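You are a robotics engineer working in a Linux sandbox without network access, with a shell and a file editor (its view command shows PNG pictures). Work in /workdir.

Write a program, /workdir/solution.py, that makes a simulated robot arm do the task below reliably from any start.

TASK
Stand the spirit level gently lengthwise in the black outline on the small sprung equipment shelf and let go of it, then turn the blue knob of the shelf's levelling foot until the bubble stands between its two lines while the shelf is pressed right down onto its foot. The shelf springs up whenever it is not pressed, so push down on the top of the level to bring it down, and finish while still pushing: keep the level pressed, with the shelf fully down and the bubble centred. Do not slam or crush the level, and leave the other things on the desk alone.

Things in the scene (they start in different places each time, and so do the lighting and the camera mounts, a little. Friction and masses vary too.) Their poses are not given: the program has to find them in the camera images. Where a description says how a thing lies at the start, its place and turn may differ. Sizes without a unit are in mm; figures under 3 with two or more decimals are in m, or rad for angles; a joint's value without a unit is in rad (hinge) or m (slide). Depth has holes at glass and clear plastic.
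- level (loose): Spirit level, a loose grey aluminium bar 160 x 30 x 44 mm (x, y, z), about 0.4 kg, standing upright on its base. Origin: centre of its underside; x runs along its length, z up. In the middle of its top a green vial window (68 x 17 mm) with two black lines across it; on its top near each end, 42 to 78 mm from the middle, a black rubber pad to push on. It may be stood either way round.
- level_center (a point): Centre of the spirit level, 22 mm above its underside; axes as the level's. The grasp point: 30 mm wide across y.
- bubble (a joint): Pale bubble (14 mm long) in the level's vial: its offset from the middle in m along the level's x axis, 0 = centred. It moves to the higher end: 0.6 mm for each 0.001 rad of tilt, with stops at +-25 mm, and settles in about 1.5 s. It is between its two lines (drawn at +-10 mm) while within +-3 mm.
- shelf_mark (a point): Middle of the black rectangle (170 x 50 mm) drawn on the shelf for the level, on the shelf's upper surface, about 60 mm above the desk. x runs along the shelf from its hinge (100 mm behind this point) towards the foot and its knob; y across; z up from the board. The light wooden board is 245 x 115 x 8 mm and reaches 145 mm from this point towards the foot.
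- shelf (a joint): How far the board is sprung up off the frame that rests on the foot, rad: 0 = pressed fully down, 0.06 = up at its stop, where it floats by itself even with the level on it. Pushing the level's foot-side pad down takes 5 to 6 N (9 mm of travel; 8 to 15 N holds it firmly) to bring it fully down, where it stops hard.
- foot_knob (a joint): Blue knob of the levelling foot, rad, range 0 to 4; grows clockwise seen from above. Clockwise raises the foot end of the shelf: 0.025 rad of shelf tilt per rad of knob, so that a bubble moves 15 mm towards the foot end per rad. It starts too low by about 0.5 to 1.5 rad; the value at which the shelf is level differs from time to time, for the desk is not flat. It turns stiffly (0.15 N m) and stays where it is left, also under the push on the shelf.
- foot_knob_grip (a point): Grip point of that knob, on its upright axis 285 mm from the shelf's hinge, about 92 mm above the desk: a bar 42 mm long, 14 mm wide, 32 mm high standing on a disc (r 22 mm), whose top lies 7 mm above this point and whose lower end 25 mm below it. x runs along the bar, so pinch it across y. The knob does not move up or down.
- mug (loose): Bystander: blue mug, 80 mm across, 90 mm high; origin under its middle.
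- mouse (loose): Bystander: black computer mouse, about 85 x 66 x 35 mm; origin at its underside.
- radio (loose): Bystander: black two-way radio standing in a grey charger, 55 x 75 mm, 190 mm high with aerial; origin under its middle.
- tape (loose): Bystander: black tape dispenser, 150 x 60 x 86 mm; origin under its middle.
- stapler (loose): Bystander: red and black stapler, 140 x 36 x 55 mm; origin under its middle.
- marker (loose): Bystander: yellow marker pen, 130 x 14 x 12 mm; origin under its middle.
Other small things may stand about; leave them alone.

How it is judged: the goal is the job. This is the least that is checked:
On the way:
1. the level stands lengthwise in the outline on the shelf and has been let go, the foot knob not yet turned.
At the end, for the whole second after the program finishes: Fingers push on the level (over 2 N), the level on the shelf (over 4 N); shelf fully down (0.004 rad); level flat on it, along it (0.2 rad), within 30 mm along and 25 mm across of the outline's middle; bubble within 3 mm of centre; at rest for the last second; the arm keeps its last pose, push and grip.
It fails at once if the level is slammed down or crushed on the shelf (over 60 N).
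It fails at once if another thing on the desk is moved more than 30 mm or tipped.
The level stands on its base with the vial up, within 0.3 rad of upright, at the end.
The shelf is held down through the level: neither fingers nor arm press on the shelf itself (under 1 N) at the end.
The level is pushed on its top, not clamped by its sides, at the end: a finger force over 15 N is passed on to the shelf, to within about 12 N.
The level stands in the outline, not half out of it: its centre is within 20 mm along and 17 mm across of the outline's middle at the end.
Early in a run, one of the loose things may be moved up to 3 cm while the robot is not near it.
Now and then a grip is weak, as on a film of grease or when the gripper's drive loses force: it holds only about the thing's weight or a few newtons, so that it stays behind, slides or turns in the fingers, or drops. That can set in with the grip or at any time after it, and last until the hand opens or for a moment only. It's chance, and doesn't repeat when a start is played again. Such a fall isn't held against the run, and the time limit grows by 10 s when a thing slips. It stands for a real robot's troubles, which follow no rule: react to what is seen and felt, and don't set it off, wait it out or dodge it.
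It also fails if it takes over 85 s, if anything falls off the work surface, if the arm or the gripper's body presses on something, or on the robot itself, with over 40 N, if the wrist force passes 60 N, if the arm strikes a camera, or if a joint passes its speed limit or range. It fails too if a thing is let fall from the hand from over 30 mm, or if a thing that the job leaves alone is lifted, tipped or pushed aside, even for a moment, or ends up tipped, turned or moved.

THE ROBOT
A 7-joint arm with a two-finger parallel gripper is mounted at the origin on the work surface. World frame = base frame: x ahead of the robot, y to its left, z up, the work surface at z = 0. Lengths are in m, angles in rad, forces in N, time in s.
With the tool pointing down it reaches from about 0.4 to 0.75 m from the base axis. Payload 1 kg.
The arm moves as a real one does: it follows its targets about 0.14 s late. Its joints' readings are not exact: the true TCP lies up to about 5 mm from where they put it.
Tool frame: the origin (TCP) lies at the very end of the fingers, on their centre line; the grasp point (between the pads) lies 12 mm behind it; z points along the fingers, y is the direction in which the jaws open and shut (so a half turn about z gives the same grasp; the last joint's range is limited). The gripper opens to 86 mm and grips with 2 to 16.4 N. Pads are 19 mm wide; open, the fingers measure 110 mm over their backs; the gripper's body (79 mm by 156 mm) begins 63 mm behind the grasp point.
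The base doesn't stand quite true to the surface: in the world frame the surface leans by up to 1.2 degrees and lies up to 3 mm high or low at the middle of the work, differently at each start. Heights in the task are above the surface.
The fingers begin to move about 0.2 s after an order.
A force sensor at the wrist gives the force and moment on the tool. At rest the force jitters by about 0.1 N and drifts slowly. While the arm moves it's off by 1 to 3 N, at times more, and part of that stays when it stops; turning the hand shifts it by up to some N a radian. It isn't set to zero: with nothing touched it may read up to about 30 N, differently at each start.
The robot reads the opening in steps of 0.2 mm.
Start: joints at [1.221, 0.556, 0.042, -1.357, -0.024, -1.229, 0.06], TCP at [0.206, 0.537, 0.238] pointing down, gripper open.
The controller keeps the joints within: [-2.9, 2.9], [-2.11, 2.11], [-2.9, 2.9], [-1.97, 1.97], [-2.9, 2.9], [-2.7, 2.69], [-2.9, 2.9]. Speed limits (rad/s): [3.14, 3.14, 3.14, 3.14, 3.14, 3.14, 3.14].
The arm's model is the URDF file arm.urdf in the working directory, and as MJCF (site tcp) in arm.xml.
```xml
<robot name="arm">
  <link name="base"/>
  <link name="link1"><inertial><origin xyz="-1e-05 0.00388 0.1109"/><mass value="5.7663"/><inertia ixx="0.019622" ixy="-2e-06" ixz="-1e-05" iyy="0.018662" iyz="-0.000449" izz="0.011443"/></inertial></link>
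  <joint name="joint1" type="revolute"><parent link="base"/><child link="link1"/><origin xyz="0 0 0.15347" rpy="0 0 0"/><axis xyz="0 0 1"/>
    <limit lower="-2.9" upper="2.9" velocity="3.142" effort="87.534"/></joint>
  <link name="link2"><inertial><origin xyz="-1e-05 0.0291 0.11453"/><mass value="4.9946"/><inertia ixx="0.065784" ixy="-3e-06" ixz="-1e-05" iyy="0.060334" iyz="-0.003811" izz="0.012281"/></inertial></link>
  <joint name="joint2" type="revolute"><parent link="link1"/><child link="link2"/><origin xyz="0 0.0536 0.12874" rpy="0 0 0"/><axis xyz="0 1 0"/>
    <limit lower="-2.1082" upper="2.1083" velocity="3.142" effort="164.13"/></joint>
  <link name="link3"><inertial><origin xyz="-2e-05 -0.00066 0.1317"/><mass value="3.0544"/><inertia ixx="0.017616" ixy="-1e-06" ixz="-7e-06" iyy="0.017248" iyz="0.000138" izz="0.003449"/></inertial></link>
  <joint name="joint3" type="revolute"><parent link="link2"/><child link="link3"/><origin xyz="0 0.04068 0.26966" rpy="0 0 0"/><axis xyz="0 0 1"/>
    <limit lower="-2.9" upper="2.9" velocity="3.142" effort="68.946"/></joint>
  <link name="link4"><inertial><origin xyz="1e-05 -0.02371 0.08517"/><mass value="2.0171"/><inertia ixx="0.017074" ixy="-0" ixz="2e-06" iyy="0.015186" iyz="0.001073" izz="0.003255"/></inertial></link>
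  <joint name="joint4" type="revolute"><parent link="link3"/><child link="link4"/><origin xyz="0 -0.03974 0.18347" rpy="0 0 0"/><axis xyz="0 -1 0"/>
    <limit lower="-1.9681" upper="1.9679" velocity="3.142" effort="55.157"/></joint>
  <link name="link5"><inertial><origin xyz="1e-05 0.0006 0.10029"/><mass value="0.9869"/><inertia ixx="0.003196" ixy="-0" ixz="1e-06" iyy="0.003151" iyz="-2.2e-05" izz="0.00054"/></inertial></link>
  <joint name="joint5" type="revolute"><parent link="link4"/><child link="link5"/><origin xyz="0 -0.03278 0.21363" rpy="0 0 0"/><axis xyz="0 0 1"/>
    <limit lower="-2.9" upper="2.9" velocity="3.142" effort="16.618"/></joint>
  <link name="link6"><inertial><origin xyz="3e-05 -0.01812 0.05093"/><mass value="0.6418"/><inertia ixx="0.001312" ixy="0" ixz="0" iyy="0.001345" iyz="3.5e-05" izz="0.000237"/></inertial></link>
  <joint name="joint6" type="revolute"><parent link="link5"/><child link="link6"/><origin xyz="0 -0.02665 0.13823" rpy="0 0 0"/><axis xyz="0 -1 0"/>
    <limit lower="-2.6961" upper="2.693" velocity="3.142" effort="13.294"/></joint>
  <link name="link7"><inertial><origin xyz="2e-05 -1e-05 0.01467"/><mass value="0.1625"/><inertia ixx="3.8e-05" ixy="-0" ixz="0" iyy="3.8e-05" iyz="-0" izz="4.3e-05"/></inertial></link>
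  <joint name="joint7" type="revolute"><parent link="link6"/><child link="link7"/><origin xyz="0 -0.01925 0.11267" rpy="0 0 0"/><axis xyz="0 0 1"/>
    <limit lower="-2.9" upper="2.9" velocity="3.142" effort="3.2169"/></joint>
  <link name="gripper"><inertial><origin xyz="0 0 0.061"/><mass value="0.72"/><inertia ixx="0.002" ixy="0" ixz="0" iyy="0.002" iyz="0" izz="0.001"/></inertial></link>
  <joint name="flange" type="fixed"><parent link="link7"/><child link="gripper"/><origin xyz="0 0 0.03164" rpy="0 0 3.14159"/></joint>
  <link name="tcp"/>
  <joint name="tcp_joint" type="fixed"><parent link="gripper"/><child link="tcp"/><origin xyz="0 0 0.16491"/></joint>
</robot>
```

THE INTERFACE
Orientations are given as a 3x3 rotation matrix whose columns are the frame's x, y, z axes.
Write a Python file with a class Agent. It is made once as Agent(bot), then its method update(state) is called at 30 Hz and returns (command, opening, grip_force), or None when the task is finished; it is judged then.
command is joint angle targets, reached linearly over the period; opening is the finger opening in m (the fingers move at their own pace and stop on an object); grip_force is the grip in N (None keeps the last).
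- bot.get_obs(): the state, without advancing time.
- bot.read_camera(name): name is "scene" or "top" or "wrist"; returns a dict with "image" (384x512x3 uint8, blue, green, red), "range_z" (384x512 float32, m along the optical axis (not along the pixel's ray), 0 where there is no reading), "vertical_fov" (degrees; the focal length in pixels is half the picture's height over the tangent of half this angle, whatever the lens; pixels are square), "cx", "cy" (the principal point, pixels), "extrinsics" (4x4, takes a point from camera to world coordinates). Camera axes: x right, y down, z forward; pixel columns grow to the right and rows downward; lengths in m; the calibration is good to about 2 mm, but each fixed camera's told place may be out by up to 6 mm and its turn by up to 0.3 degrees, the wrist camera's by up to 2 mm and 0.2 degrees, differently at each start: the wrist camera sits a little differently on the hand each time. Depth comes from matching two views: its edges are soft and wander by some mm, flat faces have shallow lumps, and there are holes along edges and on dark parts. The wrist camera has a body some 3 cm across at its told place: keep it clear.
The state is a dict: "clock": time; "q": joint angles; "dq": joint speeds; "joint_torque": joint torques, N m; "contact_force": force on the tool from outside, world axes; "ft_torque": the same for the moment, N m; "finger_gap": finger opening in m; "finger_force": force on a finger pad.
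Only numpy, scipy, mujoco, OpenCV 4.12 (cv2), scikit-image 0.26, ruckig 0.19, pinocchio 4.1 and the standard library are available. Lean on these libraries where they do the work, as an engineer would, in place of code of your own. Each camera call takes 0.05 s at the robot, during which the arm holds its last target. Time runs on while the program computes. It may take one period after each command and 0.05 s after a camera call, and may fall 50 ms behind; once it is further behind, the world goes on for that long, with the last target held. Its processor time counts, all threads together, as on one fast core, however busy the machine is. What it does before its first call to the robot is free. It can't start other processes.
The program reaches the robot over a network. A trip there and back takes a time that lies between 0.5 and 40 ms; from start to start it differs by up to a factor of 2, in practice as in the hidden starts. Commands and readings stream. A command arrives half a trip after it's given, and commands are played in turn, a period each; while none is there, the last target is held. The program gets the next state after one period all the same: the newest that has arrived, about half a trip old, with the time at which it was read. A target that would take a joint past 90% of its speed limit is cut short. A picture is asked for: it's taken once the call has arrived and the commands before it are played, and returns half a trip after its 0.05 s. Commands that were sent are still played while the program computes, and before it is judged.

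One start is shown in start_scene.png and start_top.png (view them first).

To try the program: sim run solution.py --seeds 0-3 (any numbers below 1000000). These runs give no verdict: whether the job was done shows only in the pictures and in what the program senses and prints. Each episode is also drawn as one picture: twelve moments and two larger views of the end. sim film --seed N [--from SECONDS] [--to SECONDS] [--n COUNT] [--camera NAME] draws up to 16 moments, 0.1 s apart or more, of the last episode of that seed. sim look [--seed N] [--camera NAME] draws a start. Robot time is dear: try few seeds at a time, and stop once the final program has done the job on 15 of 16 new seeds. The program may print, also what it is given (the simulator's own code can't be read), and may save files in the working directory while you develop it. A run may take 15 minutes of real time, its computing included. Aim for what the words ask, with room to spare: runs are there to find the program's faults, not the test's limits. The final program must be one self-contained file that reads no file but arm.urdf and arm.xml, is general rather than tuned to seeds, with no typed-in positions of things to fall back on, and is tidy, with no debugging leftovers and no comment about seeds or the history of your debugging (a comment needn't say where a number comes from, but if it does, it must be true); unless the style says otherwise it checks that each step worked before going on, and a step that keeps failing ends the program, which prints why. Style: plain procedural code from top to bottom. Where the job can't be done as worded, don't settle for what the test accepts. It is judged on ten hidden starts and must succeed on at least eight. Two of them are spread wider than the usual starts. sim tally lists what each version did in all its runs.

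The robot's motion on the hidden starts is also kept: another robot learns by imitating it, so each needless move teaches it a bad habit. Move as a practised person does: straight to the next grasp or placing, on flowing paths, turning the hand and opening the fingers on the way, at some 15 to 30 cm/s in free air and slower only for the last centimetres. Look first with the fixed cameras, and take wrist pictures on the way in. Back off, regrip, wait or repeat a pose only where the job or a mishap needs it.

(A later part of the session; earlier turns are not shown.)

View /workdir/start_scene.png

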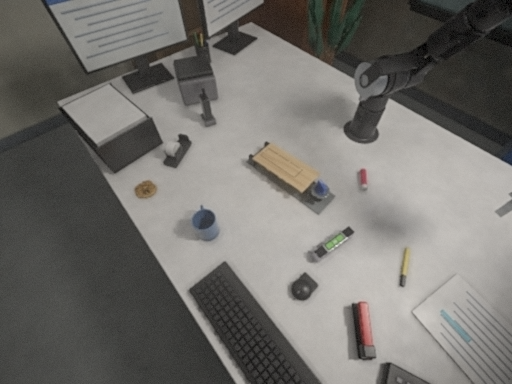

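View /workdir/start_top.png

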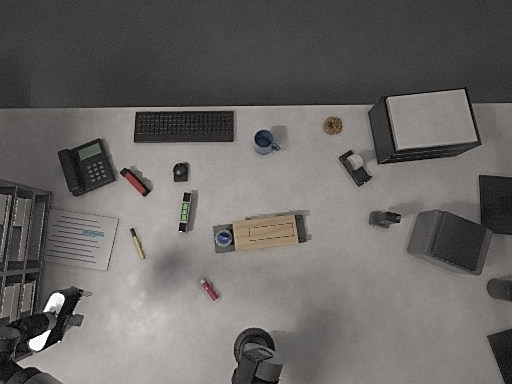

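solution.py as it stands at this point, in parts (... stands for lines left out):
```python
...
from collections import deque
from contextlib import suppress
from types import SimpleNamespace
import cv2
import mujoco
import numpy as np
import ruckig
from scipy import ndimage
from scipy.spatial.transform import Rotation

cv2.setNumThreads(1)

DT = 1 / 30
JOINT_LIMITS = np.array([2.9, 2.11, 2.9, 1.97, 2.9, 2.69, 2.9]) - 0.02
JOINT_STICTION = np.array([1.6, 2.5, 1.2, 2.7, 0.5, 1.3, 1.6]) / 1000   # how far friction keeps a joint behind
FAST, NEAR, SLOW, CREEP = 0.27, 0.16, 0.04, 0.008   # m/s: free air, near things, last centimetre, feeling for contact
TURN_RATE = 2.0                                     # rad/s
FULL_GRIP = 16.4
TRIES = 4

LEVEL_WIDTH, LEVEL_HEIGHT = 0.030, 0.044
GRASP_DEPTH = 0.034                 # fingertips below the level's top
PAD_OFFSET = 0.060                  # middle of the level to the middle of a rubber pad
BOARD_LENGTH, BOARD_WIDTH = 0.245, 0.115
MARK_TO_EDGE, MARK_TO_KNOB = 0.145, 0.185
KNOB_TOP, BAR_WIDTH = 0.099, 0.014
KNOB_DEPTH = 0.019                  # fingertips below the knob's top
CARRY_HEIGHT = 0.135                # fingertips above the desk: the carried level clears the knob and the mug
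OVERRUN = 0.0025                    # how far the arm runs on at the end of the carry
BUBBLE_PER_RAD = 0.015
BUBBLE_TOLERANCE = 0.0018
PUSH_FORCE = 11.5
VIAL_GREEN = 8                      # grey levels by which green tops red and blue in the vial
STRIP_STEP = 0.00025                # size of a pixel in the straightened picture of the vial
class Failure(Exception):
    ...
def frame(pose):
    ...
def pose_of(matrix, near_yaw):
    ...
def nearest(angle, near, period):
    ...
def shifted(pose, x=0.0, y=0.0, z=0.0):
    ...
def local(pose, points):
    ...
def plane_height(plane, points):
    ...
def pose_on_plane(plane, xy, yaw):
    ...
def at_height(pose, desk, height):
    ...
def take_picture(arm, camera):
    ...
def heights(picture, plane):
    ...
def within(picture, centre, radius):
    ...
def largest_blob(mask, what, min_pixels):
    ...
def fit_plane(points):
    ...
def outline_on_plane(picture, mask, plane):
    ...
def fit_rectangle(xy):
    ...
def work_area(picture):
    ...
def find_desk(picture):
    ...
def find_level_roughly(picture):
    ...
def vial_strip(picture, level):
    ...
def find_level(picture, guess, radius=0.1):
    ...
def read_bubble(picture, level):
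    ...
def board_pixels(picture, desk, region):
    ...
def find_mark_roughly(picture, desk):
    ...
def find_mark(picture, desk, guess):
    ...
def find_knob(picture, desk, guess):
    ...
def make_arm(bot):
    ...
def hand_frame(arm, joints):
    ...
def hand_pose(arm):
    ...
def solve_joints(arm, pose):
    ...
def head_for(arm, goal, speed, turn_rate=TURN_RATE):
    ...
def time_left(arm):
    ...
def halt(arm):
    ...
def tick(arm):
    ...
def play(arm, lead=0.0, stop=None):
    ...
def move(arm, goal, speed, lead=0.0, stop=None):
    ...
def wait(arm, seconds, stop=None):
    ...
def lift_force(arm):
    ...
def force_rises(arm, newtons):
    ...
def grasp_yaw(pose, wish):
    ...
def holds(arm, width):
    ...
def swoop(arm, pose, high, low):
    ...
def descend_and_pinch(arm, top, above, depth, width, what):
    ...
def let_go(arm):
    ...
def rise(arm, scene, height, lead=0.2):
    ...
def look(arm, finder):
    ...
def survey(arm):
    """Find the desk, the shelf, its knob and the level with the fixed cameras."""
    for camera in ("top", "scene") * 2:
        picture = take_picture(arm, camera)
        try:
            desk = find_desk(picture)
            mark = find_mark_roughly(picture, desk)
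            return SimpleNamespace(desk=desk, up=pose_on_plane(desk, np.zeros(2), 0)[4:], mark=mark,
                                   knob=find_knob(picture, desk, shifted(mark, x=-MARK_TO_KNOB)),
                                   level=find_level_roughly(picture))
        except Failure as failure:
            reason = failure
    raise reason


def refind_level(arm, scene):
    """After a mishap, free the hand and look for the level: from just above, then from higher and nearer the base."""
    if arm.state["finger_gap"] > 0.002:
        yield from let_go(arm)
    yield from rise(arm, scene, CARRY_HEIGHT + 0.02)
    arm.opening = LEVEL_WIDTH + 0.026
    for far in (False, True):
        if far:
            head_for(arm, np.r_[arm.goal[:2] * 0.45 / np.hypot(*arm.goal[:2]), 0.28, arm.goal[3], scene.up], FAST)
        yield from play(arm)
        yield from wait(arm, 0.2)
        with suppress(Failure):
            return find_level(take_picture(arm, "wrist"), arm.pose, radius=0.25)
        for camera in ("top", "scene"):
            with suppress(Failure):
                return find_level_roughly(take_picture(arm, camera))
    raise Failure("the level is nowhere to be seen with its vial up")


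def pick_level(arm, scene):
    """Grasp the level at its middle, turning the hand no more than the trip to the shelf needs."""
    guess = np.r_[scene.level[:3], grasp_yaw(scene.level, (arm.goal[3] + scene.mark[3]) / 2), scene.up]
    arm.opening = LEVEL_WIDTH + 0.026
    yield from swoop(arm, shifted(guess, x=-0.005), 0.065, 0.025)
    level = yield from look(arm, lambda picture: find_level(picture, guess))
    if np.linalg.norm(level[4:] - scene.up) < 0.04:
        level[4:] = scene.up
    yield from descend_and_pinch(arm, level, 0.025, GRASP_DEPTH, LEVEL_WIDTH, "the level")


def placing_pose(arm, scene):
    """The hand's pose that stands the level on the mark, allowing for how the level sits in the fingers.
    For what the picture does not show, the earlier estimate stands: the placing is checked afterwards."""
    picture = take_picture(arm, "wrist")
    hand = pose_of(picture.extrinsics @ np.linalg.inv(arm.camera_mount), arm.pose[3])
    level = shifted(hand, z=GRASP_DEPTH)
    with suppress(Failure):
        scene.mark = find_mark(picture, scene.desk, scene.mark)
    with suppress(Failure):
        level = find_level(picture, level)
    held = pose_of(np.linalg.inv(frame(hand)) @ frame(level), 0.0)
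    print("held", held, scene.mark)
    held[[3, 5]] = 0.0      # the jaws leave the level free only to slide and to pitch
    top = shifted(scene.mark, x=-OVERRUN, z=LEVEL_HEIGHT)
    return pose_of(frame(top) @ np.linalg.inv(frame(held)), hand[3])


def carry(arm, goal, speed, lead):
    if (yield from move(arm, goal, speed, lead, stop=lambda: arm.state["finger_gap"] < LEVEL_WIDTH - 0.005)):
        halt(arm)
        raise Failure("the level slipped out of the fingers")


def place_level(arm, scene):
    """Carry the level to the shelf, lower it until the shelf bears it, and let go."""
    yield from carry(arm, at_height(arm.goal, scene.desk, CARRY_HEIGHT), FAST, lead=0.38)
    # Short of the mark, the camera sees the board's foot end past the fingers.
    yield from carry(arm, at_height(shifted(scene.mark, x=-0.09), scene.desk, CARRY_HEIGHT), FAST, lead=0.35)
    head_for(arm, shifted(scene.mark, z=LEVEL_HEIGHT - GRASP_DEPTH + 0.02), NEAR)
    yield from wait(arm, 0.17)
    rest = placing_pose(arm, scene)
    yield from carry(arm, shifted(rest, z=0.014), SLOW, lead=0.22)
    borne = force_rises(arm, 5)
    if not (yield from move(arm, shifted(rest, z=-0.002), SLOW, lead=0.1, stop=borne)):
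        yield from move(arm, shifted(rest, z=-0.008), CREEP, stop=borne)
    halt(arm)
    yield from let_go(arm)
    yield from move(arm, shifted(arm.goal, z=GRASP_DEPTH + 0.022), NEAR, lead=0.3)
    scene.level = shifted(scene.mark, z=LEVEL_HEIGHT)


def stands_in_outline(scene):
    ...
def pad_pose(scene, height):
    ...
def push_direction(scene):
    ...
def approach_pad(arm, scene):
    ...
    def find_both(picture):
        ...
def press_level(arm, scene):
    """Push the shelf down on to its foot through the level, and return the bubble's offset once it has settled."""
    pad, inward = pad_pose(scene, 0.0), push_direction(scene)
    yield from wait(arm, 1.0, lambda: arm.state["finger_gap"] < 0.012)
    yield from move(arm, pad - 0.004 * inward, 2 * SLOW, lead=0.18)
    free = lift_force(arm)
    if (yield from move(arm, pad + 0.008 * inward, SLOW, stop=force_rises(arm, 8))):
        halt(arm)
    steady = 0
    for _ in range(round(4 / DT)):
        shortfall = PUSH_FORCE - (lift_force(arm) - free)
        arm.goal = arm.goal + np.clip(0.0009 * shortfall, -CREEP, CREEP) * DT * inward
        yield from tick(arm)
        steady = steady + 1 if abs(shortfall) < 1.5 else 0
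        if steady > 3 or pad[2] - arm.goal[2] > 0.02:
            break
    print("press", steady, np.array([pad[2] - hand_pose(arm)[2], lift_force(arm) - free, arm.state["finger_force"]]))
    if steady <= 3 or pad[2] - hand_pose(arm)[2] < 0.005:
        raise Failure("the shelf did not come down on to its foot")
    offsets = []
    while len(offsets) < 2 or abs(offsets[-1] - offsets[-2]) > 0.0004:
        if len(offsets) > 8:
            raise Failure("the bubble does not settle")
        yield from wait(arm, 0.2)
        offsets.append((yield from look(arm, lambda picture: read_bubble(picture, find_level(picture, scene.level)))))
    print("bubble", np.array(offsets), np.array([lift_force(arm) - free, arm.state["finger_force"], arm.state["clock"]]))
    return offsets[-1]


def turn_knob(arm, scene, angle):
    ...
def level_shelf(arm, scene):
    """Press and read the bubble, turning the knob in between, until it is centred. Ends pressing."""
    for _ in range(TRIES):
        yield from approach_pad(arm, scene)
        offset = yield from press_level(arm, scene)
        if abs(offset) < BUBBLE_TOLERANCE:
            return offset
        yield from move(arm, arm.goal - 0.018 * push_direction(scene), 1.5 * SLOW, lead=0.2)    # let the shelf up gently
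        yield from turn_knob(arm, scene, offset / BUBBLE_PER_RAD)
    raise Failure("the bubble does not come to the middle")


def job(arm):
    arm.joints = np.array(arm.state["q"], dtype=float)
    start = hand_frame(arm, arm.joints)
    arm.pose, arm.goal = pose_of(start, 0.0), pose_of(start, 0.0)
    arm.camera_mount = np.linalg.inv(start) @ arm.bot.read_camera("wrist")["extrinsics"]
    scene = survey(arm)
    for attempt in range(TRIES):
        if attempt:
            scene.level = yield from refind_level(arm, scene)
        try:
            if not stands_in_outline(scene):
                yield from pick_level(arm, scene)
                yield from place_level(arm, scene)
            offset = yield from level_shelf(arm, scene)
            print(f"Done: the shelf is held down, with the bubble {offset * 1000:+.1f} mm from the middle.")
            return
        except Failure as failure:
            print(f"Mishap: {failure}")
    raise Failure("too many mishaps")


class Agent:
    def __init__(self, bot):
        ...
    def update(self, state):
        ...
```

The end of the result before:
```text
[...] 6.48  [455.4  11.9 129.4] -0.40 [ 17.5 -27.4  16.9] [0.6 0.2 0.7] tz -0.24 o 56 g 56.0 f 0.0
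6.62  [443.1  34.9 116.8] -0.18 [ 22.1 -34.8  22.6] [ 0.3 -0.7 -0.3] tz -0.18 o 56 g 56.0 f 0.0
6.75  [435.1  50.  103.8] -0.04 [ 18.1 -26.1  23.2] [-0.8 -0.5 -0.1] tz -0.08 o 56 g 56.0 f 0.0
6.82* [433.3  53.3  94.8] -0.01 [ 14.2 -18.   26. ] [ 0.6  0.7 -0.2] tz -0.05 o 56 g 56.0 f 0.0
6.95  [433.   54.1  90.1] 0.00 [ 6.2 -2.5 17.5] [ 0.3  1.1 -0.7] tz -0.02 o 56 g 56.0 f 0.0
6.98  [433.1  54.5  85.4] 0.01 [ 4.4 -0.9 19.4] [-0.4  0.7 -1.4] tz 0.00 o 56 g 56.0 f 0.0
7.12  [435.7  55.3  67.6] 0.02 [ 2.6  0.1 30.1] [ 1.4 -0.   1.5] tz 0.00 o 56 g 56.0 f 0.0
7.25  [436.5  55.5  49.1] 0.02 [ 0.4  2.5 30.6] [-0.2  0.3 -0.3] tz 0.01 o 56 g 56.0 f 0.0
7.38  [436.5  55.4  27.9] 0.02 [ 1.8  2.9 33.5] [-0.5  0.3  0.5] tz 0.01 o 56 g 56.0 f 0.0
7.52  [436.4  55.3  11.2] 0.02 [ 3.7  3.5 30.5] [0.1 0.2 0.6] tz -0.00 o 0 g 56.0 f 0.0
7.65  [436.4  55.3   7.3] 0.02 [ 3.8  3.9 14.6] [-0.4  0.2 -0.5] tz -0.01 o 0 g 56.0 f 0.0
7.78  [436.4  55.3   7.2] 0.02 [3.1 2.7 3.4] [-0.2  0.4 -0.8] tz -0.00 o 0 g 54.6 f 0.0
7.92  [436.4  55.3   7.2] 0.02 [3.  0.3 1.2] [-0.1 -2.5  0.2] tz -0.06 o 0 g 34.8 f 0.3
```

```bash
cd /workdir; python3 - <<'E'
import re
s=open('solution.py').read()
def rep(a,b):
    global s
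    assert s.count(a)==1,a
    s=s.replace(a,b)
s=re.sub(r'^ *print\("(held|on mark|press|bubble|knob)".*\n','',s,flags=re.M)
rep("GRASP_DEPTH = 0.034                 # fingertips below the level's top\n","SHALLOW_GRASP, DEEP_GRASP = 0.015, 0.034            # fingertips below the level's top\n")
rep("CARRY_HEIGHT = 0.135                # fingertips above the desk: the carried level clears the knob and the mug","CARRY_CLEARANCE = 0.125             # underside of the carried level above the desk: over the knob and the mug")
rep("TRIES = 4\n","FINGER_LENGTH = 0.075                               # fingertips to the gripper's body\nTRIES = 4\n")
rep("   # how far friction keeps a joint behind","   # rad, to lead a joint against its friction")
rep('''                                   level=find_level_roughly(picture))''','''                                   level=find_level_roughly(picture), grasp_depth=DEEP_GRASP,
                                   tall=picture.points[work_area(picture) & (height > 0.075) & (height < 0.2)])''')
rep('''            mark = find_mark_roughly(picture, desk)
''','''            mark, height = find_mark_roughly(picture, desk), heights(picture, desk)
''')
rep("its knob and the level with the fixed","its knob, the level and the tall things with the fixed")
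rep('''def pick_level''','''def grasp_depth(scene, level):
    """How far down the level the fingers can reach with the gripper's body still above the things around it."""
    x, y, z = local(level, scene.tall).T
    beneath = np.sort(z[(np.abs(x) < 0.05) & (np.abs(y) < 0.09)])
    if len(beneath) < 5:
        return DEEP_GRASP
    return np.clip(FINGER_LENGTH - beneath[-5] - 0.008, SHALLOW_GRASP, DEEP_GRASP)


def pick_level''')
rep("    yield from descend_and_pinch(arm, level, 0.025, GRASP_DEPTH,","    scene.grasp_depth = grasp_depth(scene, level)\n    yield from descend_and_pinch(arm, level, 0.025, scene.grasp_depth,")
rep("CARRY_HEIGHT + 0.02)","CARRY_CLEARANCE + 0.03)")
rep('''    yield from carry(arm, at_height(arm.goal, scene.desk, CARRY_HEIGHT)''','''    above_base = LEVEL_HEIGHT - scene.grasp_depth
    carry_height = CARRY_CLEARANCE + above_base
    yield from carry(arm, at_height(arm.goal, scene.desk, carry_height)''')
rep("scene.desk, CARRY_HEIGHT)","scene.desk, carry_height)")
rep("z=LEVEL_HEIGHT - GRASP_DEPTH + 0.02)","z=above_base + 0.02)")
s=s.replace("z=GRASP_DEPTH","z=scene.grasp_depth")
rep('''        if abs(offset) < BUBBLE_TOLERANCE:
            return offset
''','''        if abs(offset) < BUBBLE_TOLERANCE:
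            return offset, push
''')
rep("        offset = yield from press_level(arm, scene)","        offset, push = yield from press_level(arm, scene)")
rep("    return offsets[-1]\n","    return offsets[-1], lift_force(arm) - free\n")
rep('''"""Push the shelf down on to its foot through the level, and return the bubble's offset once it has settled."""''','''"""Push the shelf down on to its foot through the level. Returns the settled bubble's offset towards the hinge,
    and the force of the push."""''')
rep('''            offset = yield from level_shelf(arm, scene)
            print(f"Done: the shelf is held down, with the bubble {offset * 1000:+.1f} mm from the middle.")
''','''            offset, push = yield from level_shelf(arm, scene)
            along, across, _ = local(scene.mark, scene.level[:3]) * 1000
            print(f"Done: pushing with {push:.1f} N, bubble at {offset * 1000:+.1f} mm, "
                  f"level {along:+.1f} mm along and {across:+.1f} mm across the outline.")
''')
rep('''push_direction(scene), 1.5 * SLOW, lead=0.2)    # let the shelf up gently''','''push_direction(scene), 1.5 * SLOW, lead=0.2)''')
rep('''        yield from move(arm, arm.goal - 0.018''','''        # Let the shelf up slowly, so that the fingers do not drag the level.
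        yield from move(arm, arm.goal - 0.018''')
rep('''def carry(arm, goal, speed, lead):
''','''def carry(arm, goal, speed, lead):
    """Move with the level in the fingers, stopping if they shut on nothing."""
''')
rep('''def job(arm):
''','''def job(arm):
    """The whole job. After a mishap it finds the level anew and goes on from where things stand."""
''')
open('solution.py','w').write(s)
E
grep -n "GRASP_DEPTH\|CARRY_HEIGHT\|print" solution.py; awk 'length>120' solution.py; sim run solution.py --seeds 100-107 | grep -v printed
```

```text
633:            print(f"Mishap: {failure}")
671:            print(f"Done: pushing with {push:.1f} N, bubble at {offset * 1000:+.1f} mm, "
675:            print(f"Mishap: {failure}")
690:            print(f"Stopped: {failure}")
seed 100: ran (20.99 s)
  peaks (forces smoothed over 0.04 s; joint_speed as a share of its limit): {'wrist_N': 12.76, 'joint_speed': 0.58}
    Done: pushing with 11.4 N, bubble at +0.6 mm, level +1.9 mm along and -0.3 mm across the outline.
seed 101: ran (19.83 s)
  peaks (forces smoothed over 0.04 s; joint_speed as a share of its limit): {'wrist_N': 12.4, 'joint_speed': 0.58}
    Done: pushing with 12.0 N, bubble at +0.2 mm, level -1.4 mm along and +0.9 mm across the outline.
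seed 102: ran (20.03 s)
  peaks (forces smoothed over 0.04 s; joint_speed as a share of its limit): {'wrist_N': 13.62, 'joint_speed': 0.59}
    Done: pushing with 12.4 N, bubble at +0.2 mm, level -1.1 mm along and -0.5 mm across the outline.
seed 103: ran (20.15 s)
  peaks (forces smoothed over 0.04 s; joint_speed as a share of its limit): {'wrist_N': 12.67, 'joint_speed': 0.6}
    Done: pushing with 12.7 N, bubble at +0.3 mm, level +0.4 mm along and -0.1 mm across the outline.
seed 104: ran (19.62 s)
  peaks (forces smoothed over 0.04 s; joint_speed as a share of its limit): {'wrist_N': 11.8, 'joint_speed': 0.58}
    Done: pushing with 11.3 N, bubble at +0.1 mm, level +0.2 mm along and -1.1 mm across the outline.
seed 105: ran (19.91 s)
  peaks (forces smoothed over 0.04 s; joint_speed as a share of its limit): {'wrist_N': 12.13, 'joint_speed': 0.58}
    Done: pushing with 11.7 N, bubble at +0.6 mm, level +1.2 mm along and +0.2 mm across the outline.
seed 106: ran (20.54 s)
  peaks (forces smoothed over 0.04 s; joint_speed as a share of its limit): {'wrist_N': 11.86, 'joint_speed': 0.59}
    Done: pushing with 11.5 N, bubble at +0.1 mm, level +0.4 mm along and +0.2 mm across the outline.
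seed 107: ran (19.59 s)
  peaks (forces smoothed over 0.04 s; joint_speed as a share of its limit): {'wrist_N': 12.26, 'joint_speed': 0.58}
    Done: pushing with 11.5 N, bubble at +0.1 mm, level -1.2 mm along and +0.8 mm across the outline.
seed 100 drawn, picture: /workdir/pics/film_66_100.png
seed 101 drawn, picture: /workdir/pics/film_66_101.png
seed 102 drawn, picture: /workdir/pics/film_66_102.png
seed 103 drawn, picture: /workdir/pics/film_66_103.png
seed 104 drawn, picture: /workdir/pics/film_66_104.png
seed 105 drawn, picture: /workdir/pics/film_66_105.png
seed 106 drawn, picture: /workdir/pics/film_66_106.png
seed 107 drawn, picture: /workdir/pics/film_66_107.png
8 run
```

```bash
cd /workdir; sim run solution.py --seeds 108-115 | grep -v 'printed\|drawn'; sim tally solution.py; python3 - <<'E'
import cv2,glob,numpy as np
f=[glob.glob(f'pics/film_*_{s}.png')[0] for s in range(100,116)]
ims=[cv2.imread(x) for x in f]
e=[cv2.resize(i[675:],(800,300),interpolation=cv2.INTER_AREA) for i in ims]
for k in (0,1): cv2.imwrite(f'd/e{k}.png',np.vstack([np.hstack(e[8*k+r*2:8*k+r*2+2]) for r in range(4)]))
# first vs last scene frame: did bystanders move?
d=[cv2.resize(cv2.addWeighted(i[:225,:300],.5,255-i[450:675,900:],.5,0),(400,300)) for i in ims]
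cv2.imwrite('d/diff.png',np.vstack([np.hstack(d[r*4:r*4+4]) for r in range(4)]))
E
```

View /workdir/d/e0.png

View /workdir/d/e1.png

View /workdir/d/diff.png

```text
seed 108: ran (19.71 s)
  peaks (forces smoothed over 0.04 s; joint_speed as a share of its limit): {'wrist_N': 11.63, 'joint_speed': 0.59}
    Done: pushing with 11.0 N, bubble at -0.2 mm, level -0.6 mm along and -0.7 mm across the outline.
seed 109: ran (19.19 s)
  peaks (forces smoothed over 0.04 s; joint_speed as a share of its limit): {'wrist_N': 12.64, 'joint_speed': 0.57}
    Done: pushing with 11.8 N, bubble at +0.2 mm, level -1.7 mm along and -0.4 mm across the outline.
seed 110: ran (20.39 s)
  peaks (forces smoothed over 0.04 s; joint_speed as a share of its limit): {'wrist_N': 12.55, 'joint_speed': 0.57}
    Done: pushing with 12.1 N, bubble at +0.1 mm, level +0.6 mm along and -0.9 mm across the outline.
seed 111: ran (20.5 s)
  peaks (forces smoothed over 0.04 s; joint_speed as a share of its limit): {'wrist_N': 13.44, 'joint_speed': 0.6}
    Done: pushing with 13.2 N, bubble at -0.1 mm, level +0.9 mm along and +0.6 mm across the outline.
seed 112: ran (20.02 s)
  peaks (forces smoothed over 0.04 s; joint_speed as a share of its limit): {'wrist_N': 12.97, 'joint_speed': 0.57}
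    Done: pushing with 12.1 N, bubble at +0.4 mm, level +1.2 mm along and +1.2 mm across the outline.
seed 113: ran (19.65 s)
  peaks (forces smoothed over 0.04 s; joint_speed as a share of its limit): {'wrist_N': 12.4, 'joint_speed': 0.59}
    Done: pushing with 11.6 N, bubble at +0.6 mm, level -2.0 mm along and +1.0 mm across the outline.
seed 114: ran (19.52 s)
  peaks (forces smoothed over 0.04 s; joint_speed as a share of its limit): {'wrist_N': 13.06, 'joint_speed': 0.57}
    Done: pushing with 12.6 N, bubble at +0.6 mm, level -0.5 mm along and -0.3 mm across the outline.
seed 115: ran (20.37 s)
  peaks (forces smoothed over 0.04 s; joint_speed as a share of its limit): {'wrist_N': 12.53, 'joint_speed': 0.59}
    Done: pushing with 11.0 N, bubble at +1.0 mm, level -0.5 mm along and +0.8 mm across the outline.
8 run
version 1, cap.py: 12 runs, on seeds 0-11; peak wrist force 2 N, highest fall 0 mm, largest shift of a thing to be left alone 0 mm
version 2, cap.py: 12 runs, on seeds 0-11; peak wrist force 2 N, highest fall 0 mm, largest shift of a thing to be left alone 0 mm
version 3, dev.py: 1 runs, on seeds 0; peak wrist force 12 N, highest fall 0 mm, largest shift of a thing to be left alone 0 mm
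version 4, dev.py: 2 runs, on seeds 1-2; peak wrist force 12 N, highest fall 0 mm, largest shift of a thing to be left alone 0 mm
version 5, dev.py: 8 runs, on seeds 3-10; peak wrist force 13 N, highest fall 0 mm, largest shift of a thing to be left alone 0 mm
version 6, dev.py: 8 runs, on seeds 7-14; peak wrist force 13 N, highest fall 23 mm, largest shift of a thing to be left alone 0 mm
version 7, dev.py: 8 runs, on seeds 13-20; peak wrist force 14 N, highest fall 0 mm, largest shift of a thing to be left alone 0 mm
version 8, dev.py: 2 runs, on seeds 21-22; peak wrist force 12 N, highest fall 0 mm, largest shift of a thing to be left alone 0 mm
version 9, dev.py: 1 runs, on seeds 23; peak wrist force 12 N, highest fall 0 mm, largest shift of a thing to be left alone 0 mm
version 10, dev.py: 2 runs, on seeds 24-25; peak wrist force 13 N, highest fall 66 mm, largest shift of a thing to be left alone 0 mm
version 11, dev.py: 2 runs, on seeds 26-27; peak wrist force 13 N, highest fall 62 mm, largest shift of a thing to be left alone 0 mm
version 12, solution.py as it stands: 16 runs, on seeds 100-115; peak wrist force 14 N, highest fall 0 mm, largest shift of a thing to be left alone 0 mm
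```

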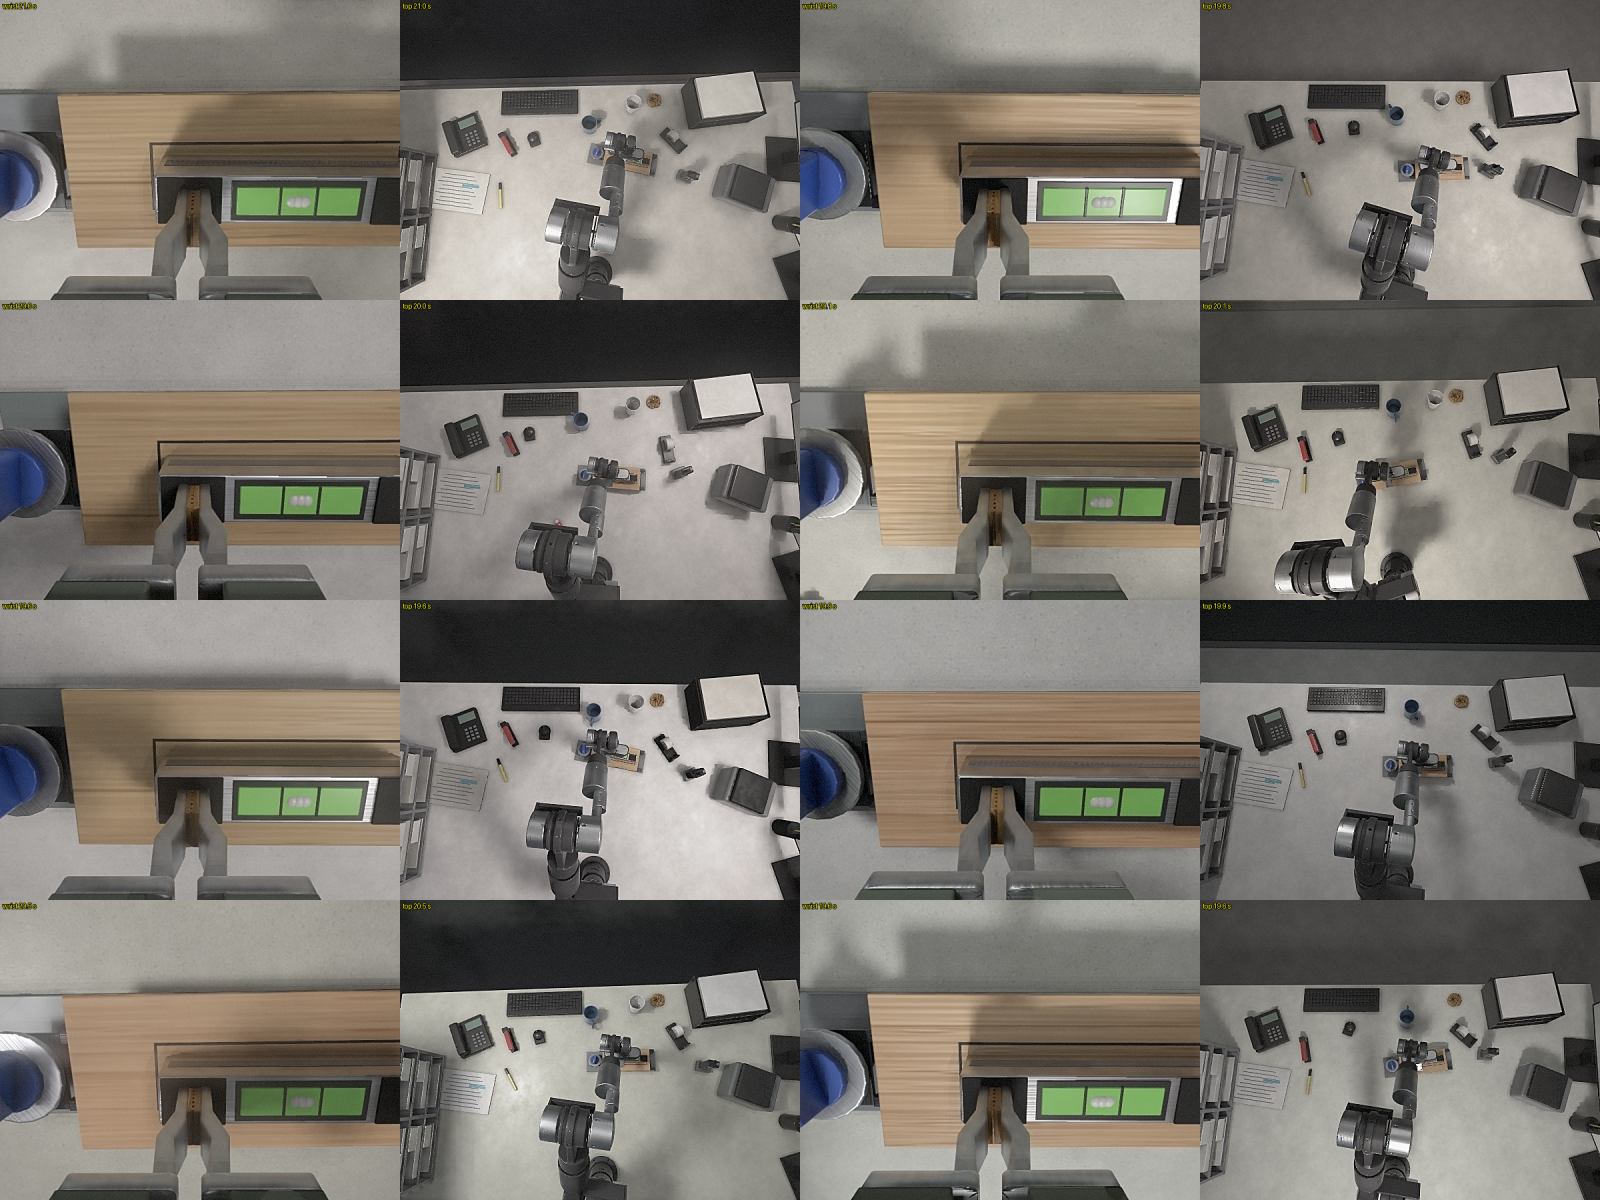

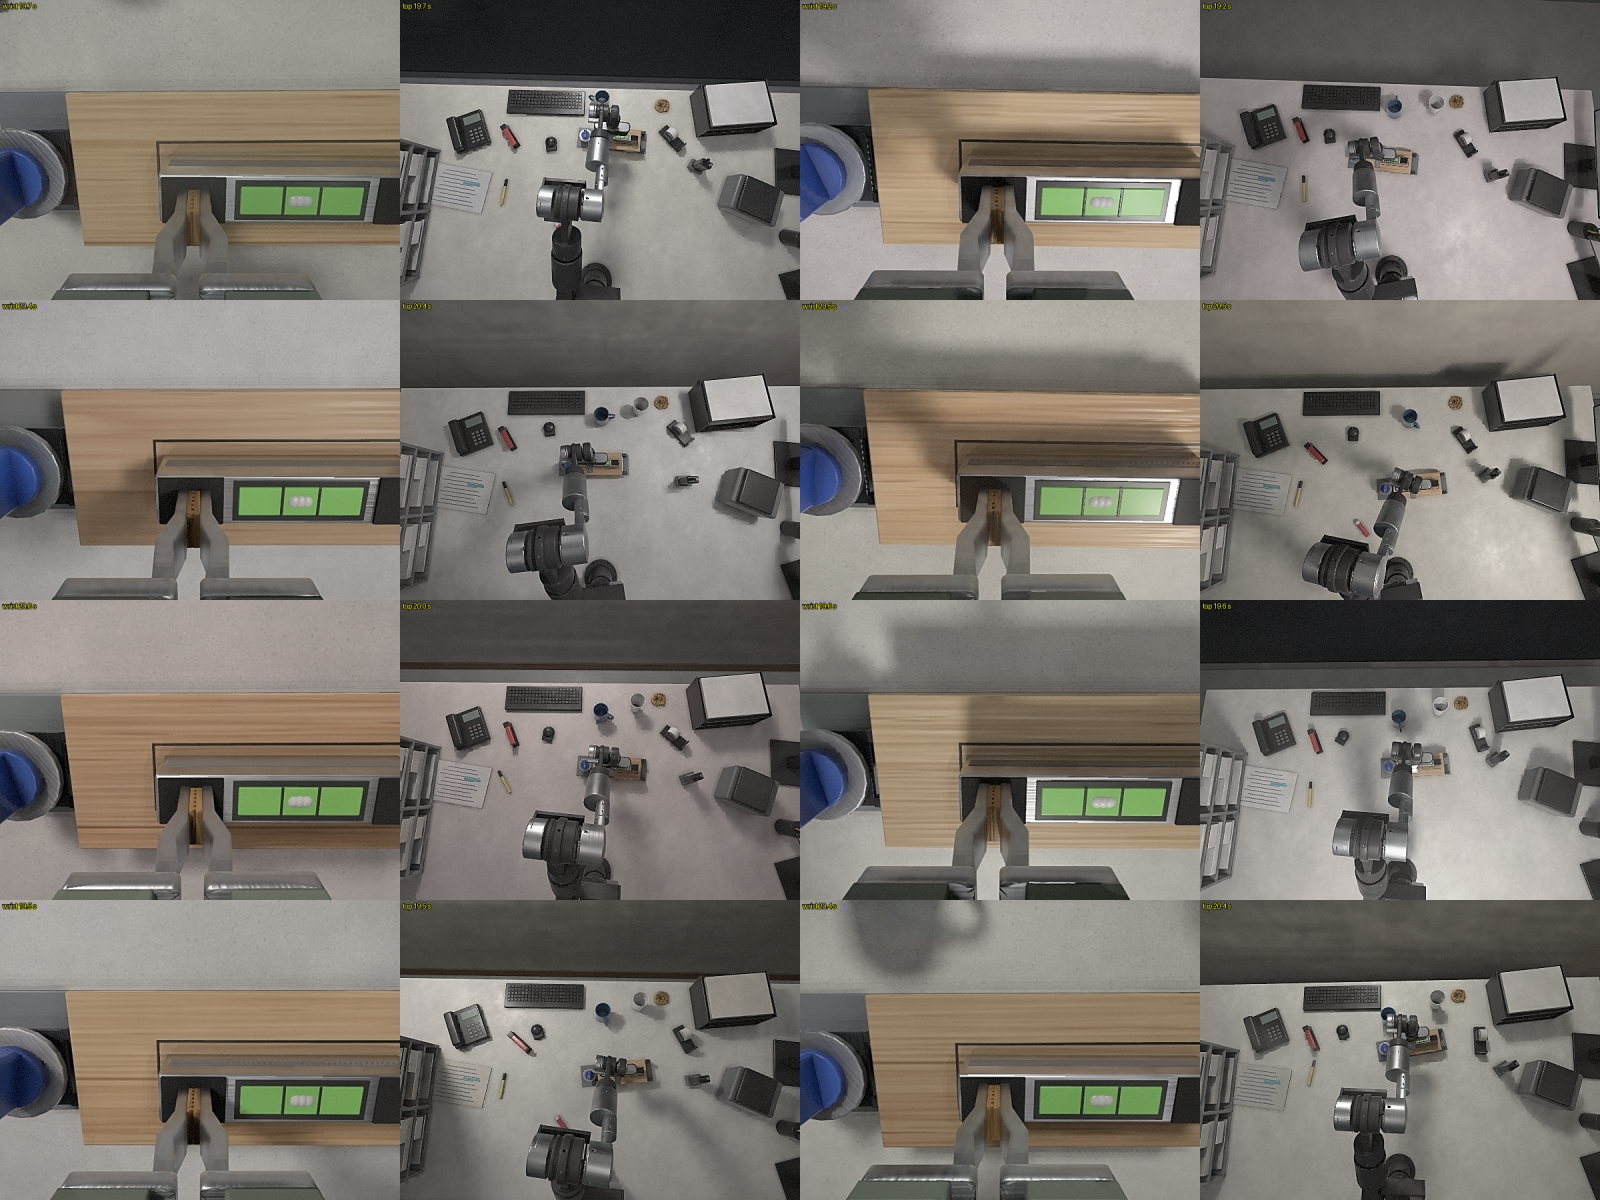

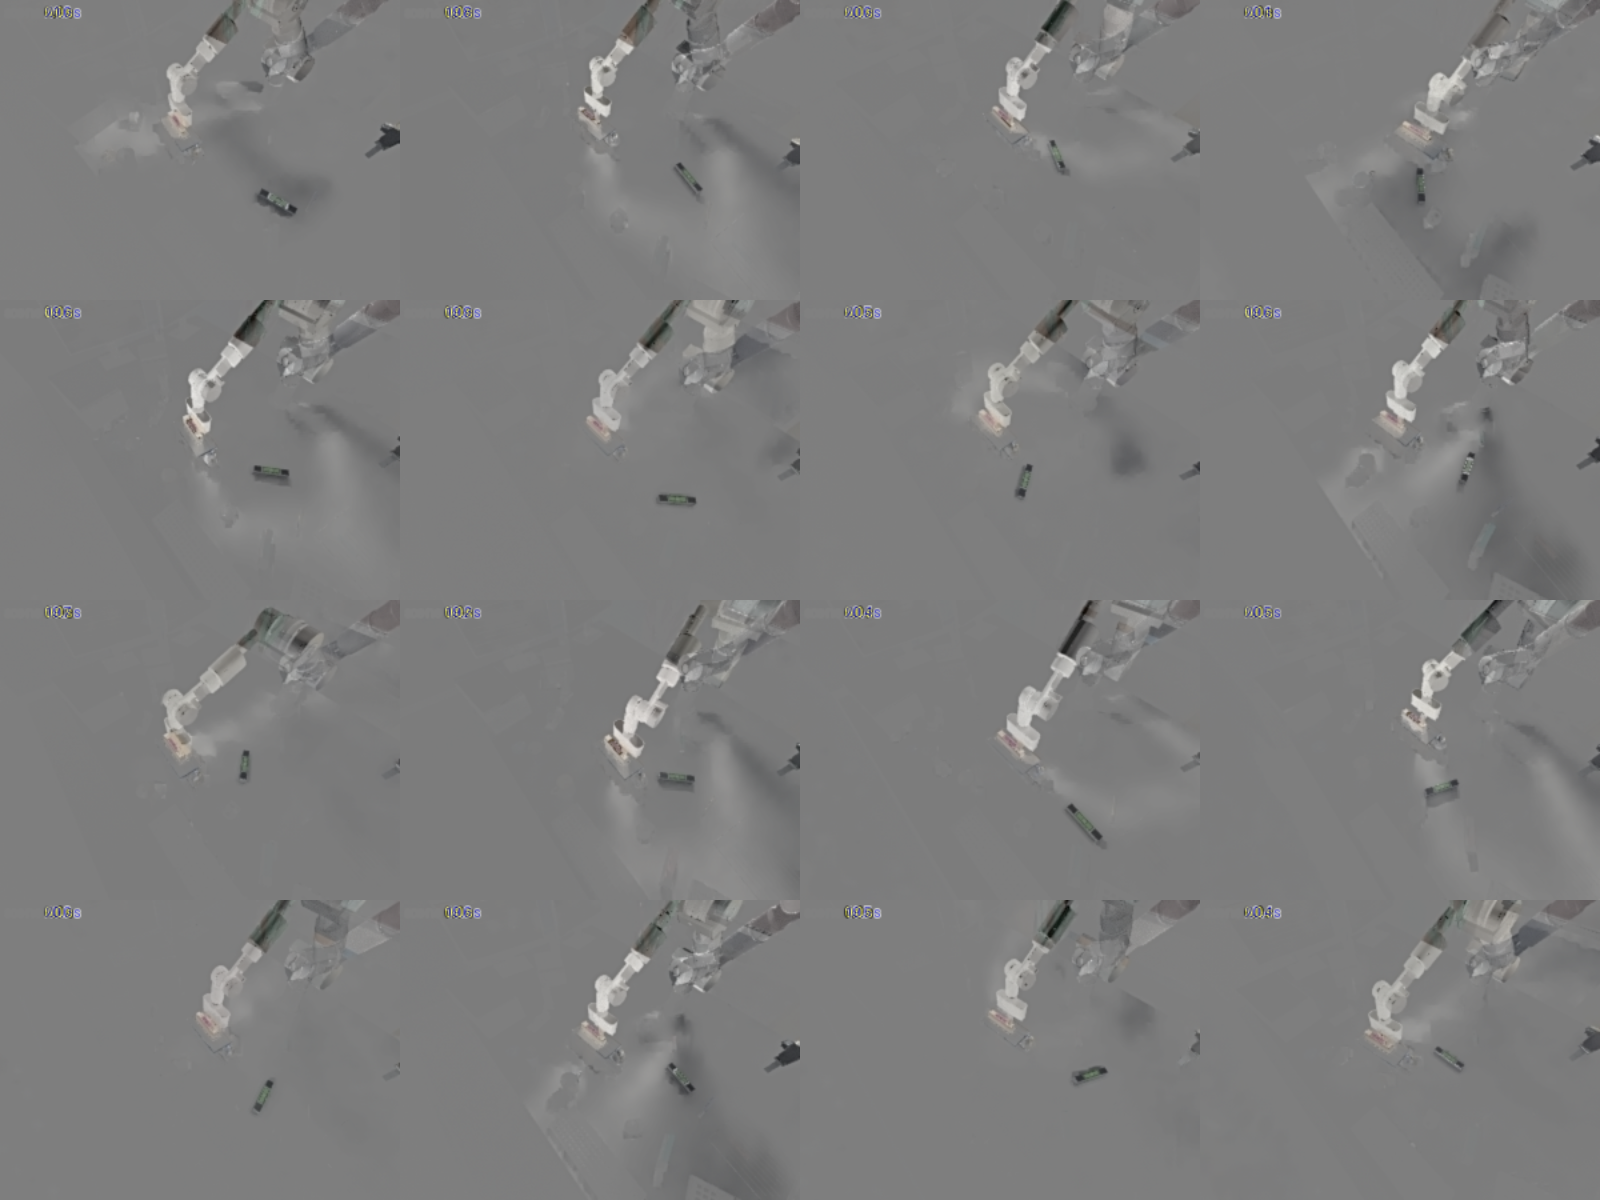

